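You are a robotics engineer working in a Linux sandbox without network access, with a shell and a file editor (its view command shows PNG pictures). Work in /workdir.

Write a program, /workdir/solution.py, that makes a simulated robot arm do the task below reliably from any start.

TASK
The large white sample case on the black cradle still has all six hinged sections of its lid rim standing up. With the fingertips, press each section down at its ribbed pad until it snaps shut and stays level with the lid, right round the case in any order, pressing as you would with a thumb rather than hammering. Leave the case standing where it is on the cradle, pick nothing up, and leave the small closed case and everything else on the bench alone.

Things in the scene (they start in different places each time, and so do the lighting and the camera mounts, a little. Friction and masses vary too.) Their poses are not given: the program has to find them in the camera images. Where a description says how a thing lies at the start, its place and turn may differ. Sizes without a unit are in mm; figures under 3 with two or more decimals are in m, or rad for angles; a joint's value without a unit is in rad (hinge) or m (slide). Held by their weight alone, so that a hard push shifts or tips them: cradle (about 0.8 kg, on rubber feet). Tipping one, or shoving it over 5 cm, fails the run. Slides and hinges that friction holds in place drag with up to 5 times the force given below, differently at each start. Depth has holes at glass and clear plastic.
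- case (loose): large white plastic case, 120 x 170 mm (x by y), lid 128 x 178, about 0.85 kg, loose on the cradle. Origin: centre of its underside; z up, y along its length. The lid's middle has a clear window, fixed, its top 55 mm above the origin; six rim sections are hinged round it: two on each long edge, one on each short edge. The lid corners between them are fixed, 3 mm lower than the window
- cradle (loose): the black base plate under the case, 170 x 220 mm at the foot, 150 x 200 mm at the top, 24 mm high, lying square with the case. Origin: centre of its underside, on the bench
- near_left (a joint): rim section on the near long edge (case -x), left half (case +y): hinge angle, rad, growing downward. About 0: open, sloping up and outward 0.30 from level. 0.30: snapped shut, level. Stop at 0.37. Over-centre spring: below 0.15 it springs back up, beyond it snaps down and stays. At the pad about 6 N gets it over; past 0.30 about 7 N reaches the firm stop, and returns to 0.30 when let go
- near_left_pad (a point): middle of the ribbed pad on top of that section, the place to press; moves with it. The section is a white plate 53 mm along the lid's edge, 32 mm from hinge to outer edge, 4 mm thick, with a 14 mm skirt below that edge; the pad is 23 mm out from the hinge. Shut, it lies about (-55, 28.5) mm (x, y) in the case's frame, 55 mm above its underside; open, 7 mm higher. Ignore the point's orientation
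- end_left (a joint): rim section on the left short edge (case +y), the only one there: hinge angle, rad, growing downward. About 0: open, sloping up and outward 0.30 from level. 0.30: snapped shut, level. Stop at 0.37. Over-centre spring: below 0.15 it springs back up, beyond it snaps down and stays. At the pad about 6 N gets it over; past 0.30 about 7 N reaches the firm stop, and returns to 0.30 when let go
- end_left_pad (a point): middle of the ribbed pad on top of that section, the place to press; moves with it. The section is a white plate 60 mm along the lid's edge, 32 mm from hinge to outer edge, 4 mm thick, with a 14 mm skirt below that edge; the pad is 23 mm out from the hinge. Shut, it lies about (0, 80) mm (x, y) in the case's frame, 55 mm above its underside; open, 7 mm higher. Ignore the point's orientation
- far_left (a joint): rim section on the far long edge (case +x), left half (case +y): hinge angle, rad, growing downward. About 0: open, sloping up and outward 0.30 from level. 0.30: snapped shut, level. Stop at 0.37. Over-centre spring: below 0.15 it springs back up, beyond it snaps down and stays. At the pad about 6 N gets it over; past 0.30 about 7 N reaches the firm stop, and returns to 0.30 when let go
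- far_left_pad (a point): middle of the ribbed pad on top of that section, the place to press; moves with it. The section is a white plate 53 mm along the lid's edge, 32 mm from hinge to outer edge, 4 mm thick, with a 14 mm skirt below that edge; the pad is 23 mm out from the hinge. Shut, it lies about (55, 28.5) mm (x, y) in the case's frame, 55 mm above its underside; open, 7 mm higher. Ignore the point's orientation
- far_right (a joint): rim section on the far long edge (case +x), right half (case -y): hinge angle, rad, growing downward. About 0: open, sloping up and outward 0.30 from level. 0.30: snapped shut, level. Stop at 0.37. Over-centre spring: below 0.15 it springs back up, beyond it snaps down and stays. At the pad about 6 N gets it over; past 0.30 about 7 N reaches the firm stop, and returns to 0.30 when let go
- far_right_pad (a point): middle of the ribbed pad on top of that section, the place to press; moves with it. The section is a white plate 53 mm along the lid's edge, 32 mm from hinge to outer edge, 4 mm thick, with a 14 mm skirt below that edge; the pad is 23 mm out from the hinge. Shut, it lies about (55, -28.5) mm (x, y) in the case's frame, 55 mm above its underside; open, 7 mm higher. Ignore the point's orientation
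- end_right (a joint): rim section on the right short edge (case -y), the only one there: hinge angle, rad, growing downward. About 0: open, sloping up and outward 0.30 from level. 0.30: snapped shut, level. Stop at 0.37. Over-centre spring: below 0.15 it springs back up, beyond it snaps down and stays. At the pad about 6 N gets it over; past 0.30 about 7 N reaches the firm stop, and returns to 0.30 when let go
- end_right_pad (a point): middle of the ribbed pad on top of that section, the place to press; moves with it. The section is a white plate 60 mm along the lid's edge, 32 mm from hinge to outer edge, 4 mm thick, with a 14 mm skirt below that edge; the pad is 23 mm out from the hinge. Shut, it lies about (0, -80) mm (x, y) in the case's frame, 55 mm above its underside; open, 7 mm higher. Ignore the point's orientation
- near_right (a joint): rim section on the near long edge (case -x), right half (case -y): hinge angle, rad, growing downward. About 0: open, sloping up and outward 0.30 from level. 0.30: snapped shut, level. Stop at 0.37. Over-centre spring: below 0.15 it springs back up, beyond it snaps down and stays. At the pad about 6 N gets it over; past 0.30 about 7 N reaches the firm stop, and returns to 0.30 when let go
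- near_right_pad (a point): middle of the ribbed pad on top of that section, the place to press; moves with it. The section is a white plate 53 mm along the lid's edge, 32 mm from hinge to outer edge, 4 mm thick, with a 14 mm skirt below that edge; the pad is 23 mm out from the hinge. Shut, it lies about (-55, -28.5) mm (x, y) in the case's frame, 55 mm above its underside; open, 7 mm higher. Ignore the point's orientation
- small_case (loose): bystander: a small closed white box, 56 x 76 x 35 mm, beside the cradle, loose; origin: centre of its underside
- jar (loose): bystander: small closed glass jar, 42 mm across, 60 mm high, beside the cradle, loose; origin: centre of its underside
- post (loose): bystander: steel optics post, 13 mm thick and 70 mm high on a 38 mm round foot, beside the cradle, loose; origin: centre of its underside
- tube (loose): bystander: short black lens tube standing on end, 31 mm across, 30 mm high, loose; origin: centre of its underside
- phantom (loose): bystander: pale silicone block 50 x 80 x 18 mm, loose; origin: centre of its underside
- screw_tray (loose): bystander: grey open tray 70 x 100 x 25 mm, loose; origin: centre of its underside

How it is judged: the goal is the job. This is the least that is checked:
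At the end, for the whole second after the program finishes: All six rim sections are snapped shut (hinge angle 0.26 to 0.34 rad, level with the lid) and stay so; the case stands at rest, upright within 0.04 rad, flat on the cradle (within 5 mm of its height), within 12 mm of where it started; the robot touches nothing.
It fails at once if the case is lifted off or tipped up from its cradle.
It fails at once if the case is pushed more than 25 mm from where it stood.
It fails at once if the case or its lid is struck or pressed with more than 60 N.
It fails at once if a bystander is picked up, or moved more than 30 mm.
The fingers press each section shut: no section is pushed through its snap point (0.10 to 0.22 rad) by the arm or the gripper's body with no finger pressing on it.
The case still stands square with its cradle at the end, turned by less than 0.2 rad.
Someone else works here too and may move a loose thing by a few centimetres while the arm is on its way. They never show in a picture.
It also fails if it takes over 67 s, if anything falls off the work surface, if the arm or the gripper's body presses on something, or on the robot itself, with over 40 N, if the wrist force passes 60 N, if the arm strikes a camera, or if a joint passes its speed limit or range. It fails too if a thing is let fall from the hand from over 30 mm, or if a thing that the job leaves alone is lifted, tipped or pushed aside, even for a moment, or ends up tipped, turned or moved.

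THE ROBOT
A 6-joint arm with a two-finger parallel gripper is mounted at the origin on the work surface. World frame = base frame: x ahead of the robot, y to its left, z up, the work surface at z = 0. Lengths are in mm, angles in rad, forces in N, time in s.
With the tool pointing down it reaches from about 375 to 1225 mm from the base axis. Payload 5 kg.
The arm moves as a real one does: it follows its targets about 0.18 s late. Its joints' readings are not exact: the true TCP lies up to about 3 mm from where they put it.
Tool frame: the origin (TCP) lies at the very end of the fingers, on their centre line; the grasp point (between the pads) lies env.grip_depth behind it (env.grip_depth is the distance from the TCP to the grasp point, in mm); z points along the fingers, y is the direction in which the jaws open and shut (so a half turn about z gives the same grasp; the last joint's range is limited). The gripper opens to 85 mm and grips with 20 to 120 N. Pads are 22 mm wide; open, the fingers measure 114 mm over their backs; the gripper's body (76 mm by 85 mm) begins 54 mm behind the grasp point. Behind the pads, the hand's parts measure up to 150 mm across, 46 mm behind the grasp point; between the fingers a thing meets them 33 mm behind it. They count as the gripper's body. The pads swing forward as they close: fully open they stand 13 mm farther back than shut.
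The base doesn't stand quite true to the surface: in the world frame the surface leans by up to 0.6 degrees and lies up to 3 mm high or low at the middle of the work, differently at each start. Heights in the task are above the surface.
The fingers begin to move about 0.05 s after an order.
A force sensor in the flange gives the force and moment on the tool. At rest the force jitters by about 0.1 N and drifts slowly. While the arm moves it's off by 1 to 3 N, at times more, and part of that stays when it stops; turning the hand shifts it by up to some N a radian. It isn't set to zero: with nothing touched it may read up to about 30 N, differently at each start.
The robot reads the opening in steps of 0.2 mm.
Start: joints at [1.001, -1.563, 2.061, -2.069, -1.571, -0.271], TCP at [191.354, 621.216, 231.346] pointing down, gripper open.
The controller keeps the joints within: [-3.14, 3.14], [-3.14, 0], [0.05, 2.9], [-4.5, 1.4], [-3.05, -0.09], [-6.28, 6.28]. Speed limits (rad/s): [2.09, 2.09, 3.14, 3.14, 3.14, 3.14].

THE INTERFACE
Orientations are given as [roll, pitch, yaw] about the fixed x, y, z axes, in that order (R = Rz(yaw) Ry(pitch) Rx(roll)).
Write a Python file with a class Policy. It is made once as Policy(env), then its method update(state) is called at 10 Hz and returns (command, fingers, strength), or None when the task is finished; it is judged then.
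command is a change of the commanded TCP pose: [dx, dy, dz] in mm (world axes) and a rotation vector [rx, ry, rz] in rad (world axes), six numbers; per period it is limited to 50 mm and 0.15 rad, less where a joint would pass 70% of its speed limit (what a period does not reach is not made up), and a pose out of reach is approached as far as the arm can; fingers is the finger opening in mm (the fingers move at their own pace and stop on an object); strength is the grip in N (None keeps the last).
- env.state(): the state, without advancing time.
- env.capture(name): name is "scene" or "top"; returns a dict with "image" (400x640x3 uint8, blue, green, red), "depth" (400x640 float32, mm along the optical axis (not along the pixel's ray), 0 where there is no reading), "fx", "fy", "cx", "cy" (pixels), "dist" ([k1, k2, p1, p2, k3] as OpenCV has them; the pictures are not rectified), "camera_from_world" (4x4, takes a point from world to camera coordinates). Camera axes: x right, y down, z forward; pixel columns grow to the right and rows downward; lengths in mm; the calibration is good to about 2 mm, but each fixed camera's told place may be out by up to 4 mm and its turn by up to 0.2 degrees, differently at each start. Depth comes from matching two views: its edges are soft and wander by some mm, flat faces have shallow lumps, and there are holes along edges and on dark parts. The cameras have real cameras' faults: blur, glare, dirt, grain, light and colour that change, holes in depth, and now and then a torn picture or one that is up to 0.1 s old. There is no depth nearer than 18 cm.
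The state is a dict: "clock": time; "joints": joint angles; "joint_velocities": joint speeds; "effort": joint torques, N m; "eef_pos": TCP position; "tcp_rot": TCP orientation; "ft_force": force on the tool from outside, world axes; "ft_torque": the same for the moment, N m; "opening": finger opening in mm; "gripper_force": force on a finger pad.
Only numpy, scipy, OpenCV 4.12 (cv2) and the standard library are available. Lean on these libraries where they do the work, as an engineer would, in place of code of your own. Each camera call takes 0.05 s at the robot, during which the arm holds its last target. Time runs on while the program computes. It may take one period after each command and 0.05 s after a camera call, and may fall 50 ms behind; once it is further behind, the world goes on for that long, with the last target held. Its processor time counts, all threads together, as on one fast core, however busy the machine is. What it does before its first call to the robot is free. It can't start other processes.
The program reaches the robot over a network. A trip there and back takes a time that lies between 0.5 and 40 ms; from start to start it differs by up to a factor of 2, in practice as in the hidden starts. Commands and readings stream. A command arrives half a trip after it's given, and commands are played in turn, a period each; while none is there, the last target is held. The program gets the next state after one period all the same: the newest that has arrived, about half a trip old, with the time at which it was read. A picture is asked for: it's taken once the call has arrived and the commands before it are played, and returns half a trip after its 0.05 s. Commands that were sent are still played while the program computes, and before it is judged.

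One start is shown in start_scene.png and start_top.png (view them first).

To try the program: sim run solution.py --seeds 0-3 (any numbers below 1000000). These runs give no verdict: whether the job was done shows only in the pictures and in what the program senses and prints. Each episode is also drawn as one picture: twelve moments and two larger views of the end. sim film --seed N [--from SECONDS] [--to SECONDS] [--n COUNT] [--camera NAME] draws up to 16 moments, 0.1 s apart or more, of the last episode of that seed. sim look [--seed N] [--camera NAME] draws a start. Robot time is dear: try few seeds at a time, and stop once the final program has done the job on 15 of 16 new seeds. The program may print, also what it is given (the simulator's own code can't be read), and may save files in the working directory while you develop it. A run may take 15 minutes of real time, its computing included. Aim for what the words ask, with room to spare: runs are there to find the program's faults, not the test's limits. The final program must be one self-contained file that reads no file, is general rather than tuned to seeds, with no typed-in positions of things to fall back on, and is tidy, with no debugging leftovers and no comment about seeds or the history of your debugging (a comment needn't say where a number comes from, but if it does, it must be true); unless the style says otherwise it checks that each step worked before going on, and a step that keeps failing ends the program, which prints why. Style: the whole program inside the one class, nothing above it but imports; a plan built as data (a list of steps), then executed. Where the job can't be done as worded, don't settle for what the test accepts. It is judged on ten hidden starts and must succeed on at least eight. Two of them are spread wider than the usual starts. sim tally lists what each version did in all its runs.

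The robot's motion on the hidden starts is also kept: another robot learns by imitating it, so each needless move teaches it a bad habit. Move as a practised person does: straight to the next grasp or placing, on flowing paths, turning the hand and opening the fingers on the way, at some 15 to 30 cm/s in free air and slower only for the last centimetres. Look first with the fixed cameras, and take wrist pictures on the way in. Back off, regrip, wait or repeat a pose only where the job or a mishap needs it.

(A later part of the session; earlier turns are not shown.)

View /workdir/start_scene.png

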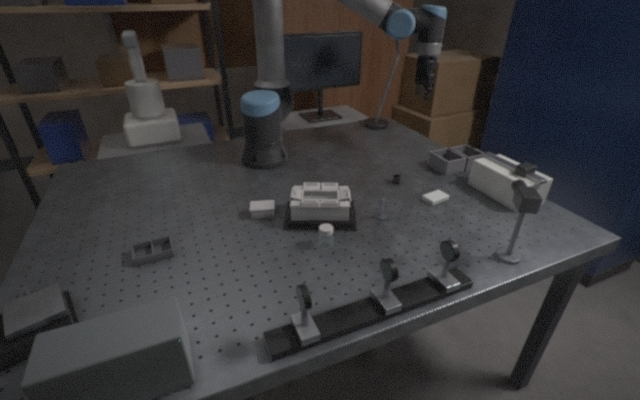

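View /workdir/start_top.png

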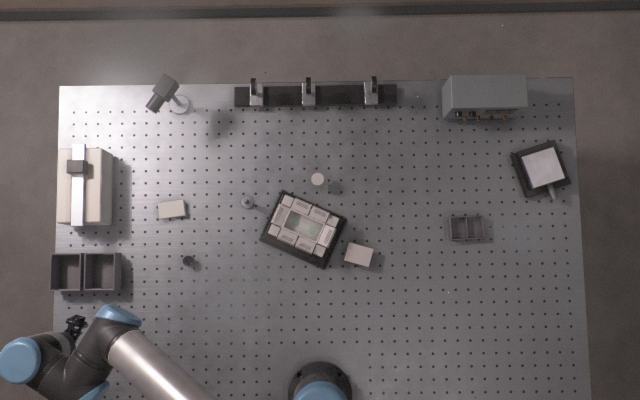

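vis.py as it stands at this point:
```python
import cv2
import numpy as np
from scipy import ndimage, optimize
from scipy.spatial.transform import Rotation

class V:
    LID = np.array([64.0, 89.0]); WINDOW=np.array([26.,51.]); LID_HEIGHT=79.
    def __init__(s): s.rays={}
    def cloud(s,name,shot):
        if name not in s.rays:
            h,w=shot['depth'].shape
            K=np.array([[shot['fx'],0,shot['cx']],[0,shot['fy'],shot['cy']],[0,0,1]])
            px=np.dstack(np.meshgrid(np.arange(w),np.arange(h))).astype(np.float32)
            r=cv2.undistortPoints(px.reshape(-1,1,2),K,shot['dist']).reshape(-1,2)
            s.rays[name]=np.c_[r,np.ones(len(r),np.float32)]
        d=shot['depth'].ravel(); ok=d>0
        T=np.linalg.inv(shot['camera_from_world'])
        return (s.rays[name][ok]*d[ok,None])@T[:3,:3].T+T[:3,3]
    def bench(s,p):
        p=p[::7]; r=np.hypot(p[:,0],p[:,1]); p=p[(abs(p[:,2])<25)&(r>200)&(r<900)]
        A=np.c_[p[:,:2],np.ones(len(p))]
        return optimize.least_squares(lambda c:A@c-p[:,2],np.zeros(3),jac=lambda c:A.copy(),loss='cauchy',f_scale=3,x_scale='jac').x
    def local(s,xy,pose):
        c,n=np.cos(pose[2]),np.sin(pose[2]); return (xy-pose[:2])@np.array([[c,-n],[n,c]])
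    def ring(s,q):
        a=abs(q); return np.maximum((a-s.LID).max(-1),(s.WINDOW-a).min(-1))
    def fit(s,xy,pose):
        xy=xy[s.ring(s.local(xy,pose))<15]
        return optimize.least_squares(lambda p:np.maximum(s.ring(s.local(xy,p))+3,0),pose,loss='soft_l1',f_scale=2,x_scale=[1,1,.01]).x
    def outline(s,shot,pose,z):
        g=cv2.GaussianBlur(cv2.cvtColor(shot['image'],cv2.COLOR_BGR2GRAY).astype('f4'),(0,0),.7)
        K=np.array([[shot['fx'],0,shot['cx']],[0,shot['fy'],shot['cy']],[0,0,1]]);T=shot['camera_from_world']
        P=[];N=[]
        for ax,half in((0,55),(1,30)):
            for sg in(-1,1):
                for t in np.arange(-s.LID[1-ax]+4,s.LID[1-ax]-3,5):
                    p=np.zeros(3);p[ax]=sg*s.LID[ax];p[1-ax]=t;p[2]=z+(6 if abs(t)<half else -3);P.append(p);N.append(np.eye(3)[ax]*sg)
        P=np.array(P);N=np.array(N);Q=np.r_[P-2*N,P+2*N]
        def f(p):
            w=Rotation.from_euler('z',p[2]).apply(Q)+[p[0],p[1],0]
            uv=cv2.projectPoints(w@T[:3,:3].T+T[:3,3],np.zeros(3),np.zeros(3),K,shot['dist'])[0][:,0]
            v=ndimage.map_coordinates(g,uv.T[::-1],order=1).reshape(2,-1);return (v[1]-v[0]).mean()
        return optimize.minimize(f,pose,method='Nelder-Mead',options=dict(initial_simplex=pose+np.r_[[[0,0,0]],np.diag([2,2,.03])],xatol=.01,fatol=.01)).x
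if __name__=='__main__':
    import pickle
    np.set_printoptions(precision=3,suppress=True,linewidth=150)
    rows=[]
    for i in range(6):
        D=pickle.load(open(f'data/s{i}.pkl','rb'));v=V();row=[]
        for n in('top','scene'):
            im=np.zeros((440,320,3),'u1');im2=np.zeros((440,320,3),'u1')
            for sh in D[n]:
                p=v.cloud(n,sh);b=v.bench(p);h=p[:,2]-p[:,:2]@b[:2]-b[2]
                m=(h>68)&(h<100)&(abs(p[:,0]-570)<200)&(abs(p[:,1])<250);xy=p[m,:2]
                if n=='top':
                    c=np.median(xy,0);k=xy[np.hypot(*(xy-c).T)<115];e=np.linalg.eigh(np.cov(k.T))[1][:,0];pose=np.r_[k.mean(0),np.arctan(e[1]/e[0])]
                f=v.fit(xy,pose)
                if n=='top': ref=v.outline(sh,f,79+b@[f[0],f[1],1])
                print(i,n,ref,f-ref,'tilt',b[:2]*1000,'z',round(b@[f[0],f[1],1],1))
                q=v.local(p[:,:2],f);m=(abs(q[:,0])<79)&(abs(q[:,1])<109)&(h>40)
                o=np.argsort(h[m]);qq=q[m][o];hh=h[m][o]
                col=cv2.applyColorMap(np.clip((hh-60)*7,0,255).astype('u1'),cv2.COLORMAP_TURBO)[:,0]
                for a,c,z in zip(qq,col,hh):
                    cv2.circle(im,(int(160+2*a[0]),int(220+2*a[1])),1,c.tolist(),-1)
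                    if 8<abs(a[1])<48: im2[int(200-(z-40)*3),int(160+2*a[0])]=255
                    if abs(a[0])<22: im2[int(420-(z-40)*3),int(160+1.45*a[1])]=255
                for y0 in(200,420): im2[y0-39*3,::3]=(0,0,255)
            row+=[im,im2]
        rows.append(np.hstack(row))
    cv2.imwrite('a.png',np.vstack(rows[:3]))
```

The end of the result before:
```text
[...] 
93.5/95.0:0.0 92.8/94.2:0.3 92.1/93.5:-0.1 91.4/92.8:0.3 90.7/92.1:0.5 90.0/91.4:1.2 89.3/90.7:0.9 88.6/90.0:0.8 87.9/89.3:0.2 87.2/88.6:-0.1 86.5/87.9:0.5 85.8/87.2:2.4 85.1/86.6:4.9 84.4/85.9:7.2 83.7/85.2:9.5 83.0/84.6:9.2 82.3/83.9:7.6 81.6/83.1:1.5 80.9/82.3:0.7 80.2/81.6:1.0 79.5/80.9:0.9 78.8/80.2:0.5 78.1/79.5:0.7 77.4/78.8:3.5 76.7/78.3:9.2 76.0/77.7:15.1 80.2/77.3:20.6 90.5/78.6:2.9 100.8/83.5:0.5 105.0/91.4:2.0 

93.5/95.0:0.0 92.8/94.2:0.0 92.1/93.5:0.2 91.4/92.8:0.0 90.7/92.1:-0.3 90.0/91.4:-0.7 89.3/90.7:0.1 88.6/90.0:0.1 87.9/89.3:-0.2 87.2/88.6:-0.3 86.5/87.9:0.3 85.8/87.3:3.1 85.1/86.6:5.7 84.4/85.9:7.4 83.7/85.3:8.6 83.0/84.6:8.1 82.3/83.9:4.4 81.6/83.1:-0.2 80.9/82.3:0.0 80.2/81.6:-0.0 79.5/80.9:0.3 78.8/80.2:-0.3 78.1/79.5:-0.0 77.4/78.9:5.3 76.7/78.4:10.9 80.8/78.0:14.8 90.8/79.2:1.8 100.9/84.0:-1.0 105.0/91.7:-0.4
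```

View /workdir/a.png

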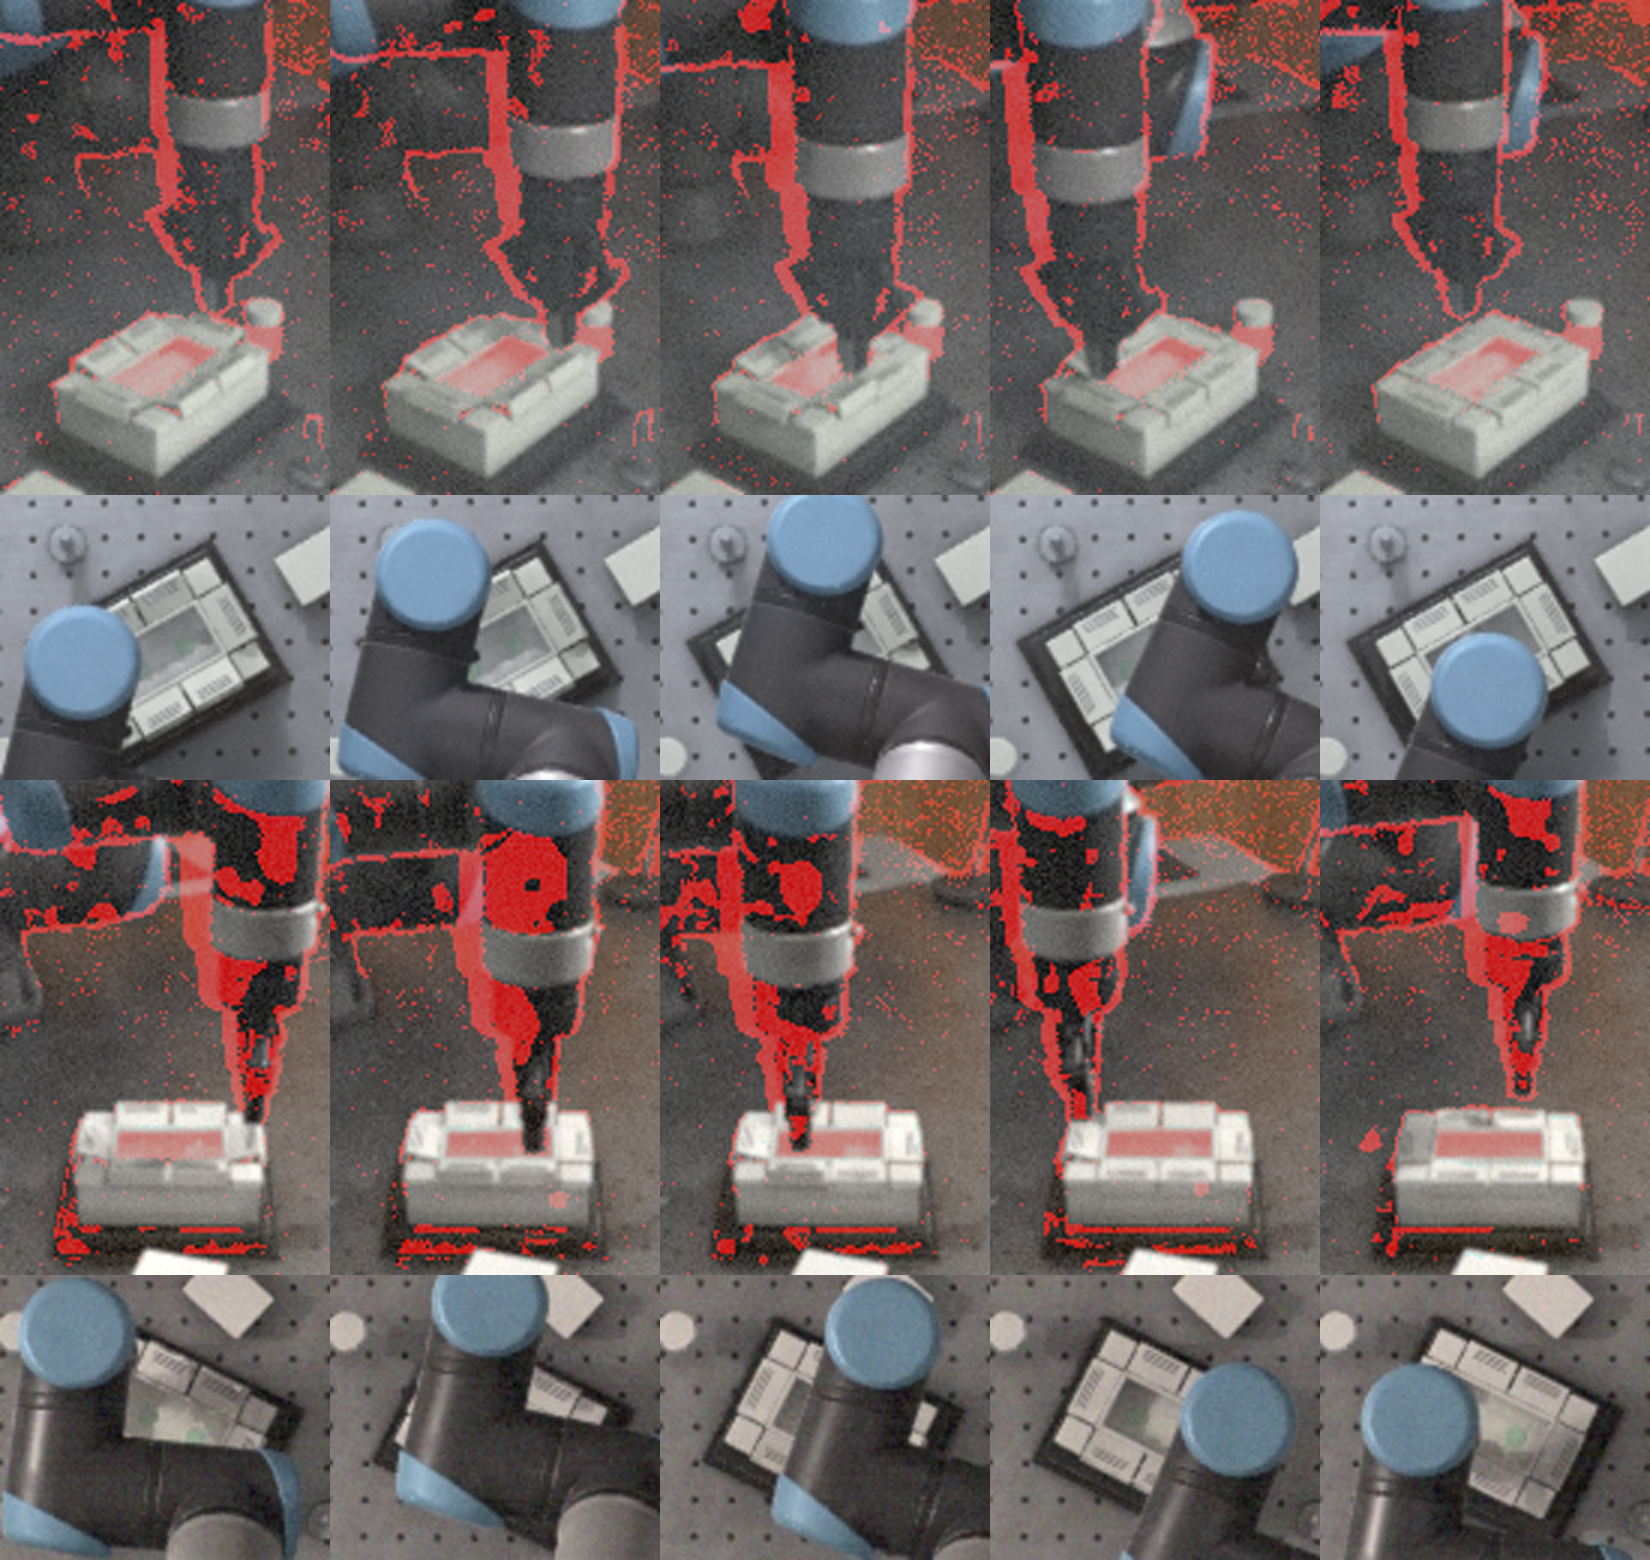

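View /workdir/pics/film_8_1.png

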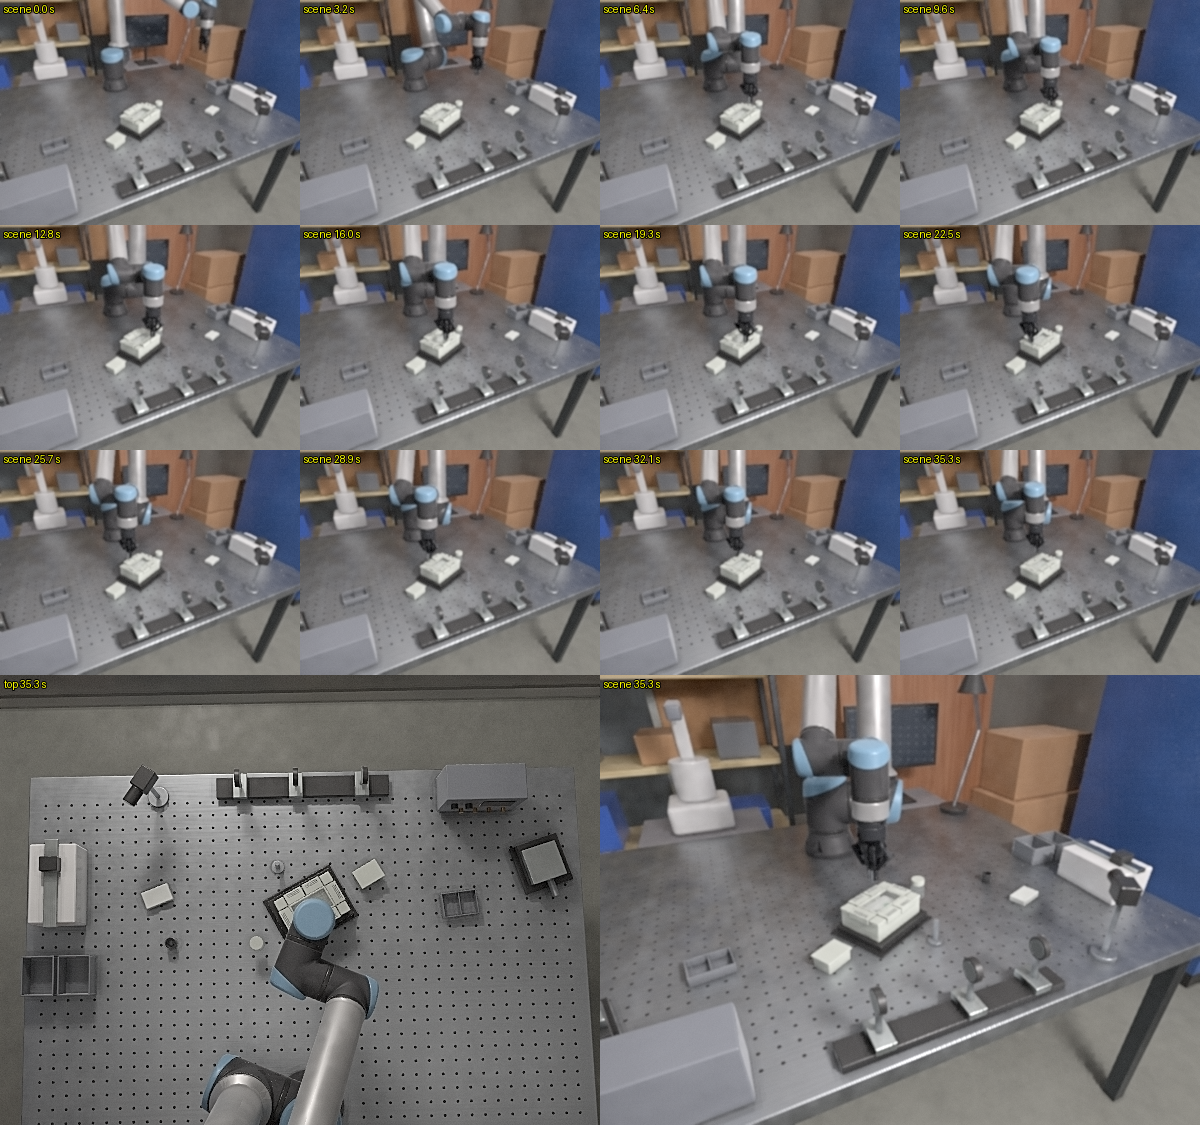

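```bash
cd /workdir; cat > v3.py <<'E'
from vis import *
import pickle
np.set_printoptions(precision=2,suppress=True,linewidth=170)
for n in(541,563):
    pose,log,shots=pickle.load(open(f'data/e_{n}.pkl','rb'));v=V()
    b=v.bench(v.cloud('scene',shots[0][2]))
    ref=v.outline(shots[0][3],{541:np.r_[540.8,-10.5,.49],563:np.r_[562.6,49.3,-.45]}[n],80)
    for tag,st,sc,tp in shots[1:]:
        t=st['eef_pos'];v.cloud('top',tp)
        T=np.linalg.inv(tp['camera_from_world']);R=(v.rays['top']@T[:3,:3].T).reshape(400,640,3);P=R*tp['depth'][...,None]+T[:3,3]
        m=(np.hypot(*(P[...,:2]-t[:2]).transpose(2,0,1))<25)&(P[...,2]>t[2]+200)&(tp['depth']>0);zc=np.median(P[m,2])
        XY=R[...,:2]*((zc-10-T[2,3])/R[...,2:])+T[:2,3]
        im=tp['image'].astype('f4');bl=im[...,0]-im[...,2]
        near=np.linalg.norm(XY-t[:2],axis=2)<65;k=near&(bl>.5*np.median(bl[m]))
        o=XY[k].mean(0)-t[:2];rad=2*XY[k].std(0)
        p=v.cloud('scene',sc);d=p-t;c=d[(np.hypot(d[:,0],d[:,1])<70)&(d[:,2]>165)&(d[:,2]<190),:2]
        r=optimize.least_squares(lambda x:np.hypot(*(c-x[:2]).T)-x[2],[0,0,44],loss='cauchy').x
        h=p[:,2]-p[:,:2]@b[:2]-b[2];mm=(h>68)&(h<96)
        f=v.fit(p[mm,:2],pose);f=v.fit(p[mm,:2],f)
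        q=v.local(p[:,:2],f);H=[]
        for pad in[(0,77),(52,28.5),(52,-28.5),(0,-77),(-52,-28.5),(-52,28.5)]:
            hw=(20,6) if pad[0]==0 else (6,18);kk=(abs(q-pad)<hw).all(1)&(h>68)&(h<96);H.append(np.median(h[kk]) if kk.sum()>5 else np.nan)
        print(tag,'cap',round(zc-t[2]),o,rad,'collar',r,'case top',ref[:2]-o,'scene',f[:2]-r[:2],round(f[2]-ref[2],3),np.round(H,1))
E
python3 v3.py
```

```text
0 cap 340 [-6.12  8.26] [44.7  45.37] collar [ 2.99 -3.88 36.65] case top [546.55 -18.57] scene [548.31 -19.06] -0.003 [84.5 83.5 84.5 85.6 82.9 86.7]
1 cap 340 [-5.48  8.33] [44.3  45.36] collar [ 5.54 -4.13 35.84] case top [545.91 -18.64] scene [545.96 -20.  ] 0.017 [77.8 85.8 84.4 84.9 83.3 85.4]
2 cap 342 [-5.97  8.75] [44.58 44.97] collar [ 6.98 -0.76 40.76] case top [546.4  -19.06] scene [544.79 -23.86] 0.01 [ nan 77.4 84.2 85.2 86.  85.7]
3 cap 337 [-5.06  8.67] [44.79 45.22] collar [ 0.02 -6.34 39.67] case top [545.49 -18.98] scene [551.34 -18.48] -0.016 [78.3 78.8 77.1 85.2 85.3  nan]
4 cap 340 [-5.71  9.01] [44.64 45.18] collar [ 6.31 -0.17 38.57] case top [546.14 -19.32] scene [544.12 -24.28] -0.003 [76.7 78.4 78.2 78.5 86.3 84.9]
5 cap 342 [-6.24  9.04] [44.99 45.03] collar [-3.01 -2.96 42.6 ] case top [546.66 -19.35] scene [554.28 -21.06] 0.033 [77.9 78.2 78.1 79.4 77.4 87.2]
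6 cap 341 [-5.89  8.46] [44.96 45.16] collar [ 8.23 -5.26 34.9 ] case top [546.31 -18.77] scene [543.96 -16.6 ] 0.007 [77.  79.  78.9 79.7 78.4 79.2]
0 cap 348 [0.78 1.88] [43.93 44.79] collar [-4.86  2.53 45.2 ] case top [562.73  47.43] scene [565.1  46.8] -0.017 [84.5 84.4 83.2 84.2 82.2 83.7]
1 cap 350 [0.54 2.47] [43.6  44.72] collar [-0.77  1.38 41.8 ] case top [562.97  46.84] scene [561.48  46.19] -0.03 [79.3 84.8 84.8 86.2 83.2  nan]
2 cap 350 [-0.13  2.36] [43.76 45.23] collar [-0.95 -1.42 40.37] case top [563.65  46.96] scene [560.48  49.11] -0.006 [80.7 77.5 84.7 84.6  nan 83.4]
3 cap 351 [0.18 3.21] [44.26 44.35] collar [ 7.68 -0.32 34.32] case top [563.34  46.11] scene [550.67  48.85] -0.005 [77.5 77.2 77.8 86.3 83.  83.9]
4 cap 349 [0.64 3.06] [44.03 44.39] collar [-1.86 -2.65 39.44] case top [562.87  46.25] scene [561.32  51.77] -0.001 [79.8 77.1 77.9 81.7 83.3 85. ]
5 cap 349 [1.06 2.57] [43.73 44.98] collar [-2.08  2.34 43.84] case top [562.45  46.75] scene [562.13  45.93] -0.012 [80.1 76.6 77.9 79.6 77.5 86.3]
6 cap 350 [0.49 1.98] [44.14 44.93] collar [-6.48  2.53 46.56] case top [563.02  47.34] scene [566.57  45.94] -0.006 [79.2 76.9 78.1 81.  77.9 79.5]
```

```bash
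cd /workdir; cat > solution.py <<'E'
import cv2
import numpy as np
from scipy import ndimage, optimize
from scipy.interpolate import BPoly
from scipy.spatial.transform import Rotation


class Policy:
    """Presses the six rim sections of the sample case shut with the closed fingertips.

    The top camera places the case, and its own error is measured on the wrist's blue
    cap. The scene camera, which the arm does not block, notices if the case is moved
    and inspects the lid at the end. Each snap is felt with the force sensor.

    Units are mm, rad, N and s. A pose is (x, y, yaw); a plane (a, b, c) is z = ax + by + c.
    """

    # The case, in its own frame. The pads are listed in order round the lid.
    PADS = {
        "end_left": (0.0, 80.0),
        "far_left": (55.0, 28.5),
        "far_right": (55.0, -28.5),
        "end_right": (0.0, -80.0),
        "near_right": (-55.0, -28.5),
        "near_left": (-55.0, 28.5),
    }
    LID_HALF = np.array([64.0, 89.0])
    HINGE_HALF = np.array([32.0, 57.0])
    WINDOW_HALF = np.array([26.0, 51.0])
    LID_HEIGHT = 79.0       # shut pads above the bench

    # Heights above the shut lid.
    LID_BAND = (-11.0, 14.0)    # depth points that count as lid
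    SNAP_HEIGHT = 6.3           # middle of the force hump of a snap
    STANDING_HEIGHT = 3.5       # a pad seen higher than this is open
    READY_HEIGHT = 14.0         # the slow press starts here
    SIGHT_HEIGHT = 30.0         # the wrist cap is sighted here
    CLEAR_HEIGHT = 70.0

    # The blue cap on top of the wrist, which is centred on the tool axis.
    CAP_HEIGHT = 343.5      # its top above the TCP
    CAP_RIM_DROP = 10.0     # its outline below its top
    CAP_RADIUS = 44.0

    # Motion.
    PERIOD = 0.1
    TRAVEL_SPEED = 270.0
    SINK_SPEED = 50.0
    PRESS_SPEED = 16.0
    CREEP_SPEED = 5.0
    ACCELERATION = 450.0
    GRIP = 40.0
    AIM_INSET = 3.0         # towards the hinge, as the fingertips' outer edge lands first
    STROKE = 6.5            # from the first felt touch to level
    TOUCH_FORCE = 3.0
    SNAP_FORCE = 4.0        # least rise and fall of force that make a snap
    FIRM_FORCE = 18.0
    TRIES = 3

    def __init__(self, env):
        self.env = env
        self.state = env.state()
        self.target = np.array(self.state["eef_pos"], float)    # commanded TCP
        self.target_yaw = float(self.state["tcp_rot"][2])
        self.rays = {}          # per camera: its place and the ray of each pixel
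        self.bench = {}         # per camera: the bench plane as it sees it
        self.seen = {}          # per camera: the case's pose as it last saw it
        self.pose = None        # the case's pose in the arm's coordinates
        self.lid = None         # the shut lid's plane in the arm's coordinates
        self.plan = [("survey",), ("plan_round",)]
        self.commands = self.execute()

    def update(self, state):
        self.state = state
        return next(self.commands, None)

    def execute(self):
        """Works through the plan. Steps that move the arm yield one command per period."""
        while self.plan:
            step, *arguments = self.plan.pop(0)
            try:
                yield from getattr(self, step)(*arguments) or ()
            except RuntimeError as reason:
                print(f"Stopped at '{' '.join([step, *arguments])}': {reason}")
                if self.lid is not None:
                    yield from self.withdraw()
                return

    # ---------------------------------------------------------------- steps

    def survey(self):
        """Finds the bench and the case with both cameras."""
        for camera in ("top", "scene"):
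            self.bench[camera] = self.fit_bench(self.look(camera)[1])
            self.seen[camera] = self.steady_pose(camera, self.seen.get("top"))
        top, scene = self.seen["top"], self.seen["scene"]
        if np.linalg.norm((top - scene)[:2]) > 30:
            raise RuntimeError("the cameras disagree about where the case is")
        self.pose = np.r_[(top[:2] + scene[:2]) / 2, top[2]]
        self.lid = (self.bench["top"] + self.bench["scene"]) / 2 + [0, 0, self.LID_HEIGHT]
        print("Case at x {:.0f}, y {:.0f}, turned {:.2f}".format(*self.pose))

    def plan_round(self):
        """Plans one round of the lid, from the pad nearest to the hand."""
        names = list(self.PADS)
        first = np.argmin([np.linalg.norm(self.over(name, 0) - self.target) for name in names])
        order = names[first:] + names[:first]
        self.plan += [("approach", order[0]), ("calibrate",)]
        self.plan += [("shut", name) for name in order]
        self.plan += [("withdraw",), ("inspect",)]

    def approach(self, name):
        """Sweeps in over a pad, turning the jaws square with the case on the way."""
        end = self.over(name, self.SIGHT_HEIGHT)
        above = end + [0, 0, 10]
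        corner = np.r_[end[:2], max(self.target[2] - 30, above[2])]
        turn = self.wrap(self.pose[2] + np.pi / 2 - self.target_yaw)
        yield from self.glide([corner, above + [0, 0, 40], above], 0, self.SINK_SPEED, turn)
        yield from self.glide([end], self.SINK_SPEED, self.SINK_SPEED)
        if np.linalg.norm((self.state["eef_pos"] - end)[:2]) > 10:
            raise RuntimeError("the arm did not reach the case")

    def calibrate(self):
        """Takes the top camera's error, as seen on the wrist cap, out of the case's place."""
        for _ in range(self.TRIES):
            error = self.cap_error()
            if error is not None:
                self.pose[:2] = self.seen["top"][:2] - error[:2]
                middle = np.r_[self.pose[:2], 1]
                self.lid[2] += (self.bench["top"] - self.lid) @ middle + self.LID_HEIGHT - error[2]
                print("Top camera is out by", error.round(1))
                return
        print("Wrist cap not made out: going by the mean of the two cameras")

    def shut(self, name):
        """Presses one section until it is felt to snap, or is found to be level."""
        for _ in range(self.TRIES):
            yield from self.line_up(name)
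            heights, forces = yield from self.press(name)
            snap = self.snap_height(heights, forces)
            if snap is not None:
                self.lid[2] += 0.6 * (snap - self.over(name, self.SNAP_HEIGHT)[2])
                print(f"{name}: snapped shut, {max(forces):.0f} N")
                return
            print(f"{name}: no snap felt")
            yield from self.withdraw()
            if self.pad_heights()[name] < self.STANDING_HEIGHT:
                print(f"{name}: seen to be level")
                return
        raise RuntimeError("the section will not snap shut")

    def withdraw(self):
        """Lifts the fingers clear of the lid."""
        clear = self.lid @ np.r_[self.target[:2], 1] + self.CLEAR_HEIGHT
        if self.target[2] < clear - 1:
            yield from self.glide([np.r_[self.target[:2], clear]], 0, 0, guarded=False)

    def inspect(self, *redone):
        """Checks that the lid is level, and plans one more press for any section that is not."""
        heights = self.pad_heights()
        print("Pads above level:", ", ".join(f"{n} {h:.1f}" for n, h in heights.items()))
        standing = [name for name, height in heights.items() if height > self.STANDING_HEIGHT]
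        if set(standing) & set(redone):
            raise RuntimeError(f"{', '.join(standing)} will not stay shut")
        if standing:
            self.plan += [("shut", name) for name in standing]
            self.plan += [("withdraw",), ("inspect", *redone, *standing)]
        else:
            print("All six sections are shut")

    # --------------------------------------------------------------- motion

    def over(self, name, height):
        """The TCP position at a height over the place to press on a section."""
        xy = self.to_world(np.r_[self.aim(name), 0], self.pose)[:2]
        return np.r_[xy, self.lid @ np.r_[xy, 1] + height]

    def command(self, position, turn=0.0):
        """One period's order: on to a position, with the fingers closed."""
        change = np.r_[position - self.target, 0, 0, turn]
        self.target = np.array(position)
        self.target_yaw += turn
        return change, 0.0, self.GRIP

    def glide(self, controls, start_speed, end_speed, turn=0.0, guarded=True):
        """Follows a Bezier curve from the present target, with limited acceleration."""
        curve = BPoly(np.array([self.target, *controls])[:, None], [0, 1])
        share = np.linspace(0, 1, 400)
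        pieces = np.linalg.norm(np.diff(curve(share), axis=0), axis=1)
        gone = np.cumsum(pieces) - pieces / 2
        speed = np.sqrt(np.minimum(start_speed**2 + 2 * self.ACCELERATION * gone,
                                   end_speed**2 + 2 * self.ACCELERATION * (pieces.sum() - gone)))
        times = np.r_[0, np.cumsum(pieces / np.clip(speed, 1, self.TRAVEL_SPEED))]
        ticks = np.linspace(0, 1, max(1, round(times[-1] / self.PERIOD)) + 1)
        positions = curve(np.interp(ticks[1:] * times[-1], times, share))
        turns = -np.diff(np.cos(np.pi * ticks)) * turn / 2
        free = self.state["ft_force"]
        for position, angle in zip(positions, turns):
            push = self.state["ft_force"] - free
            if guarded and max(np.hypot(*push[:2]), push[2]) > self.FIRM_FORCE:
                raise RuntimeError("the hand met something on its way")
            yield self.command(position, angle)

    def line_up(self, name):
        """Arcs over to just above a pad, and follows the case if it has been moved."""
        for _ in range(self.TRIES):
            end = self.over(name, self.READY_HEIGHT)
            top = end[2] + np.clip(0.35 * np.linalg.norm((end - self.target)[:2]), 8, 22)
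            controls = [np.r_[self.target[:2], top], np.r_[end[:2], top], end + [0, 0, 6], end]
            yield from self.glide(controls, 0, self.PRESS_SPEED)
            if not self.track():
                return
        raise RuntimeError("the case does not stay in one place")

    def press(self, name):
        """Strokes down to level, then creeps on if need be. Returns the heights and forces felt."""
        floor = self.over(name, 0.5)[2]
        lowest = floor - 6
        heights, readings = [], []
        rested = 0
        while True:
            heights.append(self.state["eef_pos"][2])
            readings.append(self.state["ft_force"][2])
            forces = np.array(readings) - np.median(readings[:4])
            snapped = self.snap_height(heights, forces) is not None
            if forces[-1] > self.TOUCH_FORCE and len(forces) > 2:
                floor = max(floor, heights[-1] - self.STROKE)
            left = self.target[2] - floor
            if forces[-1] > self.FIRM_FORCE or self.target[2] < lowest or (snapped and left < 0.1):
                return heights, forces
            if left >= 0.1:
                down = min(left, self.PRESS_SPEED * self.PERIOD)
            else:
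                # The arm is given two periods to catch up before it is sent any deeper.
                rested += 1
                down = self.CREEP_SPEED * self.PERIOD if rested > 2 else 0
            yield self.command(self.target - [0, 0, down])

    def snap_height(self, heights, forces):
        """The height at which the force rose and fell away again, or None if it has not."""
        peak = np.maximum.accumulate(forces)
        fallen = np.flatnonzero((np.minimum(peak, peak - forces) > self.SNAP_FORCE)
                                & (forces < 0.5 * peak))
        if not fallen.size:
            return None
        end = fallen[0]
        return np.average(heights[:end], weights=np.maximum(forces[:end] - 0.3 * peak[end], 0))

    # --------------------------------------------------------------- vision

    def look(self, camera):
        """Takes a picture. Returns it with each pixel's world point (NaN without depth)."""
        shot = self.env.capture(camera)
        depth = shot["depth"]
        if camera not in self.rays:
            pixels = np.dstack(np.indices(depth.shape, np.float32)[::-1]).reshape(-1, 1, 2)
            flat = cv2.undistortPoints(pixels, self.intrinsics(shot), shot["dist"])[:, 0]
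            mount = np.linalg.inv(shot["camera_from_world"]).astype(np.float32)
            rays = flat @ mount[:3, :2].T + mount[:3, 2]
            self.rays[camera] = mount[:3, 3], rays.reshape(*depth.shape, 3)
        origin, rays = self.rays[camera]
        return shot, origin + rays * np.where(depth > 0, depth, np.nan)[..., None]

    @staticmethod
    def fit_bench(cloud):
        """The plane of the bench round the arm."""
        points = cloud[::4, ::4].reshape(-1, 3).astype(float)
        points = points[(np.abs(points[:, 2]) < 25) & (np.hypot(*points.T[:2]) < 900)]
        if len(points) < 200:
            raise RuntimeError("the bench cannot be seen")
        terms = np.c_[points[:, :2], np.ones(len(points))]
        return optimize.least_squares(lambda plane: terms @ plane - points[:, 2], np.zeros(3),
                                      loss="cauchy", f_scale=3, x_scale=[0.01, 0.01, 5]).x

    def lid_points(self, camera, cloud):
        """The points at about the lid's height, as (x, y, height above the shut lid)."""
        a, b, c = self.bench[camera]
        height = cloud @ np.float32([-a, -b, 1]) - np.float32(c + self.LID_HEIGHT)
        band = (height > self.LID_BAND[0]) & (height < self.LID_BAND[1])
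        return np.c_[cloud[band][:, :2], height[band]]

    def search_rim(self, xy, near):
        """Rough pose of the lid's rim among points: near a pose, or anywhere in reach."""
        cell = 5.0
        centre, reach = (np.zeros(2), 1250) if near is None else (near[:2], 220)
        yaws = np.arange(-1.5, 1.6, 0.15) if near is None else near[2] + np.arange(-0.6, 0.7, 0.1)
        xy = xy[(np.abs(xy - centre) < reach).all(axis=1)]
        if len(xy) < 200:
            return None
        corner = xy.min(axis=0) - 80
        cells = np.rint((xy - corner) / cell).astype(int)
        grid = np.zeros(np.maximum(cells.max(axis=0) + 16, 52), np.float32)
        grid[tuple(cells.T)] = 1
        grid = cv2.morphologyEx(grid, cv2.MORPH_CLOSE, np.ones((3, 3)))
        offsets = np.dstack(np.mgrid[-25:26, -25:26]) * cell
        best, pose = 0.45, None
        for yaw in yaws:
            distance = self.rim_distance(offsets, np.array([0, 0, yaw]))
            template = np.select([distance < 0, distance < 25], [1, -1]) / np.sum(distance < 0)
            scores = cv2.matchTemplate(grid, template.astype(np.float32), cv2.TM_CCORR)
            _, score, _, (column, row) = cv2.minMaxLoc(scores)
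            if score > best:
                best, pose = score, np.r_[corner + cell * np.r_[row, column] - offsets[0, 0], yaw]
        return pose

    def fit_rim(self, xy, pose):
        """Refines a pose so that the points lie on the rim, outside its window."""
        xy = xy[self.rim_distance(xy, pose) < 15]
        return optimize.least_squares(lambda p: np.maximum(self.rim_distance(xy, p) + 3, 0), pose,
                                      loss="soft_l1", f_scale=2, x_scale=[1, 1, 0.01], ftol=1e-4).x

    def fit_outline(self, shot, pose):
        """Refines a pose on the white lid's edge against the black cradle, seen from the top."""
        grey = cv2.cvtColor(shot["image"], cv2.COLOR_BGR2GRAY).astype(np.float32)
        grey = cv2.GaussianBlur(grey, (0, 0), 0.7)
        level = self.bench["top"] @ np.r_[pose[:2], 1] + self.LID_HEIGHT
        probes = []     # pairs of points, just inside and just outside the edge
        for across, along in ((0, 1), (1, 0)):
            for place in np.arange(4 - self.LID_HALF[along], self.LID_HALF[along], 5):
                # Open sections stand above the lid's level, its corners lie below it.
                rise = 6 if abs(place) < self.HINGE_HALF[along] else -3
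                for out in np.outer([-1, 1], self.LID_HALF[across] + [-2, 2]).ravel():
                    probes.append([*np.roll([out, place], across), level + rise])
        probes = np.array(probes)
        view = shot["camera_from_world"]
        rotation = cv2.Rodrigues(view[:3, :3])[0]

        def outside_minus_inside(trial):
            pixels = cv2.projectPoints(self.to_world(probes, trial), rotation, view[:3, 3],
                                       self.intrinsics(shot), shot["dist"])[0][:, 0]
            shade = ndimage.map_coordinates(grey, pixels.T[::-1], order=1)
            return np.mean(shade[1::2] - shade[::2])

        simplex = pose + np.vstack([np.zeros(3), np.diag([2, 2, 0.03])])
        return optimize.minimize(outside_minus_inside, pose, method="Nelder-Mead",
                                 options={"initial_simplex": simplex, "xatol": 0.1, "fatol": 0.1}).x

    def find_case(self, camera, near):
        """The case's pose in one new picture, or None."""
        shot, cloud = self.look(camera)
        xy = self.lid_points(camera, cloud)[:, :2]
        pose = self.search_rim(xy, near)
        if pose is None:
            return None
        pose = self.fit_rim(xy, pose)
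        return self.fit_outline(shot, pose) if camera == "top" else pose

    def steady_pose(self, camera, near):
        """The case's pose once two pictures agree on it."""
        poses = []
        for _ in range(2 * self.TRIES):
            pose = self.find_case(camera, poses[-1] if poses else near)
            if pose is None:
                continue
            for other in poses:
                if self.same_place(pose, other):
                    return (pose + other) / 2
            poses.append(pose)
        raise RuntimeError(f"the {camera} camera cannot find the case")

    def track(self):
        """Tells whether the case has been moved, and updates its pose if so."""
        before = self.seen["scene"]
        now = self.find_case("scene", before)
        if now is None or not self.same_place(now, before):
            now = self.steady_pose("scene", before)
        if self.same_place(now, before):
            return False
        print("The case has moved by", (now - before).round(2))
        self.pose += now - before
        self.seen["scene"] = now
        return True

    def cap_error(self):
        """Where the top camera sees the wrist cap less where the arm has it, or None."""
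        shot, cloud = self.look("top")
        cap = self.env.state()["eef_pos"] + [0, 0, self.CAP_HEIGHT]
        origin, rays = self.rays["top"]
        rim = (cap - origin - [0, 0, self.CAP_RIM_DROP]).astype(np.float32)
        offsets = rays[..., :2] * (rim[2] / rays[..., 2:]) - rim[:2]
        radius = np.hypot(offsets[..., 0], offsets[..., 1])
        middle = (radius < 25) & (np.abs(cloud[..., 2] - cap[2]) < 25)
        if middle.sum() < 30:
            return None
        blueness = shot["image"][..., 0].astype(np.float32) - shot["image"][..., 2]
        around = (radius > 60) & (radius < 75)
        threshold = (np.median(blueness[middle]) + np.median(blueness[around])) / 2
        blue = ((blueness > threshold) & (radius < 70)).astype(np.uint8)
        contours = cv2.findContours(blue, cv2.RETR_EXTERNAL, cv2.CHAIN_APPROX_NONE)[0]
        if not contours:
            return None
        columns, rows = max(contours, key=cv2.contourArea)[:, 0].T
        edge = offsets[rows, columns].astype(float)
        circle = optimize.least_squares(lambda c: np.linalg.norm(edge - c[:2], axis=1) - c[2],
                                        np.r_[edge.mean(axis=0), self.CAP_RADIUS], loss="cauchy")
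        if abs(circle.x[2] - self.CAP_RADIUS) > 3 or np.mean(np.abs(circle.fun) < 2.5) < 0.65:
            return None
        return np.r_[circle.x[:2], np.median(cloud[middle][:, 2]) - cap[2]]

    def pad_heights(self):
        """Each pad's height above the shut lid as the scene camera sees it; NaN if hidden."""
        self.track()
        points = np.vstack([self.lid_points("scene", self.look("scene")[1]) for _ in range(3)])
        local = self.to_case(points[:, :2], self.seen["scene"])
        heights = {}
        for name in self.PADS:
            patch = np.where(self.outward(name), 6, 18)
            inside = (np.abs(local - self.aim(name)) < patch).all(axis=1)
            heights[name] = np.median(points[inside, 2]) if inside.sum() >= 15 else np.nan
        return heights

    # ------------------------------------------------------------- geometry

    def outward(self, name):
        """The direction from a section's hinge to its outer edge, in the case's frame."""
        return np.sign(self.PADS[name]) * (np.abs(self.PADS[name]) > self.HINGE_HALF)

    def aim(self, name):
        """Where the fingertips' centre goes on a pad, in the case's frame."""
        return self.PADS[name] - self.AIM_INSET * self.outward(name)

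    def rim_distance(self, xy, pose):
        """How far points lie off the band between the window and the lid's edge; negative on it."""
        local = np.abs(self.to_case(xy, pose))
        return np.maximum((local - self.LID_HALF).max(axis=-1),
                          (self.WINDOW_HALF - local).min(axis=-1))

    @staticmethod
    def to_case(xy, pose):
        return (xy - pose[:2]) @ Rotation.from_euler("z", pose[2]).as_matrix()[:2, :2]

    @staticmethod
    def to_world(points, pose):
        return Rotation.from_euler("z", pose[2]).apply(points) + [pose[0], pose[1], 0]

    @staticmethod
    def same_place(a, b):
        return np.linalg.norm((a - b)[:2]) < 4.5 and abs(a[2] - b[2]) < 0.07

    @staticmethod
    def wrap(angle):
        """The shortest turn that differs from this one only by half turns."""
        return (angle + np.pi / 2) % np.pi - np.pi / 2

    @staticmethod
    def intrinsics(shot):
        return np.array([[shot["fx"], 0, shot["cx"]], [0, shot["fy"], shot["cy"]], [0, 0, 1]])
E
cat > tail.py <<'E'

import pickle
Base=Policy
class Policy(Base):
    def __init__(s,env):
        s.log=[];s.shots=[];super().__init__(env)
    def look(s,c):
        r=super().look(c);s.shots.append((c,s.state,r[0]));return r
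    def find_case(s,c,n):
        p=super().find_case(c,n)
        if 'scene' in s.seen: print('   trk',None if p is None else (p-s.seen['scene']).round(2))
        return p
    def press(s,n):
        i=len(s.log);h,f=yield from super().press(n);o=s.over(n,0)
        print('   ',' '.join('%.1f:%.1f'%(a-o[2],b) for a,b in zip(h,f)),'| xy',[round(float(np.linalg.norm((l[0]['eef_pos']-o)[:2])),1) for l in s.log[i-1:i+3]],'cmd %.1f'%(s.target[2]-o[2]))
        return h,f
    def update(s,st):
        s.log.append((st,s.target.copy()));r=super().update(st)
        if r is None: pickle.dump((s.log,s.shots,s.seen,s.bench),open('data/r_%d_%d.pkl'%tuple(s.seen['top'][:2]),'wb'))
        return r
E
cat solution.py tail.py > dev.py; sim run dev.py --seeds 0-3
```

```text
seed 0: ran (16.37 s)
  peaks (forces smoothed over 0.04 s; joint_speed as a share of its limit): {'wrist_N': 11.35, 'joint_speed': 0.28}
  printed:
    Case at x 593, y -85, turned -0.54
    Top camera is out by [2.1 6.6 5.5]
       trk [-0.51 -0.75 -0.02]
        25.3:-0.8 16.5:0.0 14.3:-0.0 12.4:0.2 10.8:6.1 9.3:9.0 7.6:-0.4 | xy [2.3, 0.5, 0.2, 0.1] cmd 4.4
    near_left: snapped shut, 9 N
       trk [ 0.9  -0.35 -0.02]
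        21.8:1.2 16.0:-0.0 14.0:0.0 12.4:-0.1 10.7:1.1 9.3:7.3 8.0:9.7 6.5:5.7 4.5:0.2 | xy [8.2, 1.8, 0.7, 0.3] cmd 2.8
    end_left: snapped shut, 10 N
       trk [ 0.79 -1.92 -0.02]
        21.7:-0.1 15.9:0.3 14.0:-0.1 12.4:0.1 10.7:-0.0 9.2:4.0 7.9:8.1 6.6:9.5 5.1:2.3 | xy [8.3, 1.7, 0.7, 0.3] cmd 2.7
    far_left: snapped shut, 9 N
       trk [ 0.85 -2.07  0.01]
        21.4:-0.0 15.7:-0.4 14.0:0.6 12.3:0.0 10.7:0.7 9.1:1.8 7.8:5.1 6.5:7.9 5.1:4.4 2.9:0.5 | xy [8.6, 1.7, 0.6, 0.3] cmd 1.3
    far_right: snapped shut, 8 N
       trk [-0.65 -1.65 -0.02]
        21.6:-1.1 15.9:0.5 14.0:-0.5 12.4:0.9 10.7:1.1 9.1:1.8 7.7:6.3 6.3:8.6 4.7:2.7 | xy [8.4, 1.7, 0.7, 0.3] cmd 1.2
    end_right: snapped shut, 9 N
       trk [-0.15 -1.24  0.  ]
        21.6:-0.0 15.8:0.3 14.0:-0.8 12.3:0.0 10.7:0.3 9.1:-0.1 7.6:4.8 6.1:9.9 4.6:9.0 2.9:1.3 | xy [8.5, 1.6, 0.6, 0.2] cmd 1.1
    near_right: snapped shut, 10 N
       trk [ 0.13 -1.08 -0.01]
    Pads above level: end_left 0.7, far_left 0.5, far_right 0.3, end_right 2.5, near_right 0.1, near_left 1.5
    All six sections are shut
seed 1: ran (15.59 s)
  peaks (forces smoothed over 0.04 s; joint_speed as a share of its limit): {'wrist_N': 12.13, 'joint_speed': 0.32}
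  printed:
    Case at x 546, y -17, turned 0.49
    Top camera is out by [-6.   8.9  2.6]
       trk [0.3  0.9  0.02]
        24.4:-3.0 16.5:-2.8 14.3:2.8 12.6:7.3 11.0:4.9 9.4:-2.7 | xy [1.3, 0.3, 0.1, 0.2] cmd 7.8
    end_left: snapped shut, 7 N
       trk [ 1.66 -0.52  0.01]
        22.6:-0.6 16.2:0.2 14.1:-0.2 12.4:0.2 10.9:4.0 9.5:7.7 8.0:7.6 6.2:-0.4 | xy [10.3, 2.2, 0.9, 0.3] cmd 4.4
    far_left: snapped shut, 8 N
       trk [ 0.86 -1.48  0.  ]
        21.5:0.5 15.9:-0.1 14.0:-0.8 12.4:0.1 10.7:-0.2 9.3:4.3 7.9:7.5 6.5:6.6 4.5:-0.3 | xy [8.4, 1.8, 0.7, 0.3] cmd 2.8
    far_right: snapped shut, 7 N
       trk [ 0.69 -1.48 -0.03]
        21.6:-0.1 15.8:0.1 14.0:-0.3 12.3:0.8 10.7:1.0 9.2:3.3 7.9:6.2 6.5:7.9 4.8:1.2 | xy [8.3, 1.6, 0.6, 0.2] cmd 2.7
    end_right: snapped shut, 8 N
       trk [-0.58  0.08  0.  ]
        21.7:-0.3 15.8:0.1 14.0:-0.0 12.3:0.0 10.7:-0.2 9.1:-0.4 7.5:3.6 6.1:8.8 4.6:7.4 2.9:-0.4 | xy [8.4, 1.6, 0.6, 0.3] cmd 1.0
    near_right: snapped shut, 9 N
       trk [ 0.51 -1.3   0.01]
        21.4:-0.1 15.9:0.1 14.0:-0.1 12.3:0.6 10.7:-0.2 9.1:-0.5 7.6:5.4 6.1:10.6 4.5:4.3 | xy [8.8, 1.8, 0.7, 0.3] cmd 1.2
    near_left: snapped shut, 11 N
       trk [0.17 0.91 0.02]
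    Pads above level: end_left -0.5, far_left -1.0, far_right -0.4, end_right -0.3, near_right -0.8, near_left 1.3
    All six sections are shut
seed 2: ran (16.11 s)
  peaks (forces smoothed over 0.04 s; joint_speed as a share of its limit): {'wrist_N': 10.9, 'joint_speed': 0.26}
  printed:
    Case at x 561, y 49, turned -0.45
    Top camera is out by [ 1.4  3.4 12.6]
       trk [-0.55 -0.48 -0.02]
        26.3:-0.4 16.9:-0.0 14.5:0.2 12.6:0.0 11.0:6.6 9.4:11.0 7.8:0.6 | xy [1.9, 0.4, 0.2, 0.1] cmd 4.5
    near_left: snapped shut, 11 N
       trk [ 1.38 -1.43 -0.03]
        22.2:-0.0 16.0:-0.1 14.1:0.2 12.5:0.0 10.9:2.0 9.5:6.8 8.2:8.9 6.7:3.0 | xy [8.8, 1.8, 0.7, 0.3] cmd 3.0
    end_left: snapped shut, 9 N
       trk [ 1.31 -1.35 -0.05]
        22.0:-0.2 15.9:0.2 14.1:-0.6 12.5:0.8 10.8:-0.8 9.3:1.6 8.0:5.4 6.6:7.8 5.0:1.6 | xy [8.9, 1.7, 0.7, 0.2] cmd 1.5
    far_left: snapped shut, 8 N
       trk [-0.07 -1.52  0.02]
        21.7:0.1 15.9:0.3 14.1:-0.2 12.5:-0.1 10.9:0.5 9.3:2.0 8.0:5.9 6.6:8.1 5.2:4.9 3.1:-1.1 | xy [9.3, 1.8, 0.7, 0.3] cmd 1.5
    far_right: snapped shut, 8 N
       trk [ 0.09 -0.43 -0.01]
        22.0:-0.2 15.9:0.1 14.1:0.2 12.5:-0.1 10.9:0.9 9.3:0.0 7.8:5.4 6.4:7.8 4.8:4.3 3.0:0.2 | xy [9.0, 1.7, 0.7, 0.3] cmd 1.3
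    end_right: snapped shut, 8 N
       trk [-0.93 -0.52  0.  ]
        21.9:0.5 15.9:0.2 14.1:-0.2 12.5:-0.6 10.8:-0.0 9.3:0.2 7.7:1.9 6.1:8.6 4.6:8.2 2.9:-0.5 | xy [9.0, 1.7, 0.7, 0.3] cmd 0.5
    near_right: snapped shut, 9 N
       trk [-0.03 -0.91  0.  ]
    Pads above level: end_left 0.9, far_left -1.8, far_right -0.4, end_right -1.0, near_right -0.9, near_left 0.3
    All six sections are shut
seed 3: ran (16.47 s)
  peaks (forces smoothed over 0.04 s; joint_speed as a share of its limit): {'wrist_N': 10.29, 'joint_speed': 0.26}
  printed:
    Case at x 570, y -3, turned 0.09
    Top camera is out by [-1.4  1.8  8.5]
       trk [ 0.24 -0.7  -0.  ]
        24.2:-0.1 16.3:0.1 14.3:-0.5 12.5:0.4 10.9:0.9 9.3:0.5 7.8:6.2 6.4:10.0 4.9:2.8 | xy [1.2, 0.3, 0.1, 0.0] cmd 1.3
    end_left: snapped shut, 10 N
       trk [ 0.26 -1.23 -0.  ]
        22.1:-0.5 16.0:-0.5 14.1:0.5 12.5:0.5 10.8:0.6 9.2:1.1 7.9:6.7 6.6:9.7 5.2:7.3 3.2:-0.3 | xy [8.8, 1.8, 0.7, 0.3] cmd 1.4
    far_left: snapped shut, 10 N
       trk [ 1.03 -0.7  -0.02]
        21.7:0.5 15.9:-0.4 14.1:0.1 12.5:-0.1 10.8:0.3 9.2:-0.4 7.9:4.9 6.6:8.0 5.2:5.3 3.1:-0.8 | xy [9.2, 1.8, 0.7, 0.3] cmd 1.4
    far_right: snapped shut, 8 N
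       trk [-0.29 -1.46  0.01]
        22.0:0.9 15.9:-0.3 14.1:0.1 12.5:-0.1 10.8:-0.0 9.2:0.7 7.9:5.6 6.5:7.4 5.0:4.2 3.1:-0.6 | xy [8.9, 1.7, 0.7, 0.3] cmd 1.4
    end_right: snapped shut, 7 N
       trk [-0.67 -0.18  0.  ]
        22.0:0.5 16.1:0.0 14.2:-0.0 12.5:-0.7 10.9:-0.6 9.3:-0.5 7.7:1.1 6.2:7.2 4.7:9.3 3.0:-0.1 | xy [9.0, 1.8, 0.7, 0.3] cmd 0.5
    near_right: snapped shut, 9 N
       trk [-0.19  0.39  0.  ]
        21.6:-0.2 15.9:0.1 14.1:0.4 12.4:-0.1 10.8:0.1 9.2:0.2 7.7:6.4 6.2:10.2 4.6:4.1 | xy [9.3, 1.8, 0.7, 0.3] cmd 1.2
    near_left: snapped shut, 10 N
       trk [ 0.65 -0.18  0.  ]
    Pads above level: end_left 1.8, far_left 0.6, far_right 0.7, end_right 1.3, near_right 0.1, near_left 0.0
    All six sections are shut
seed 0 drawn, picture: /workdir/pics/film_12_0.png
seed 1 drawn, picture: /workdir/pics/film_12_1.png
seed 2 drawn, picture: /workdir/pics/film_12_2.png
seed 3 drawn, picture: /workdir/pics/film_12_3.png
4 run
```

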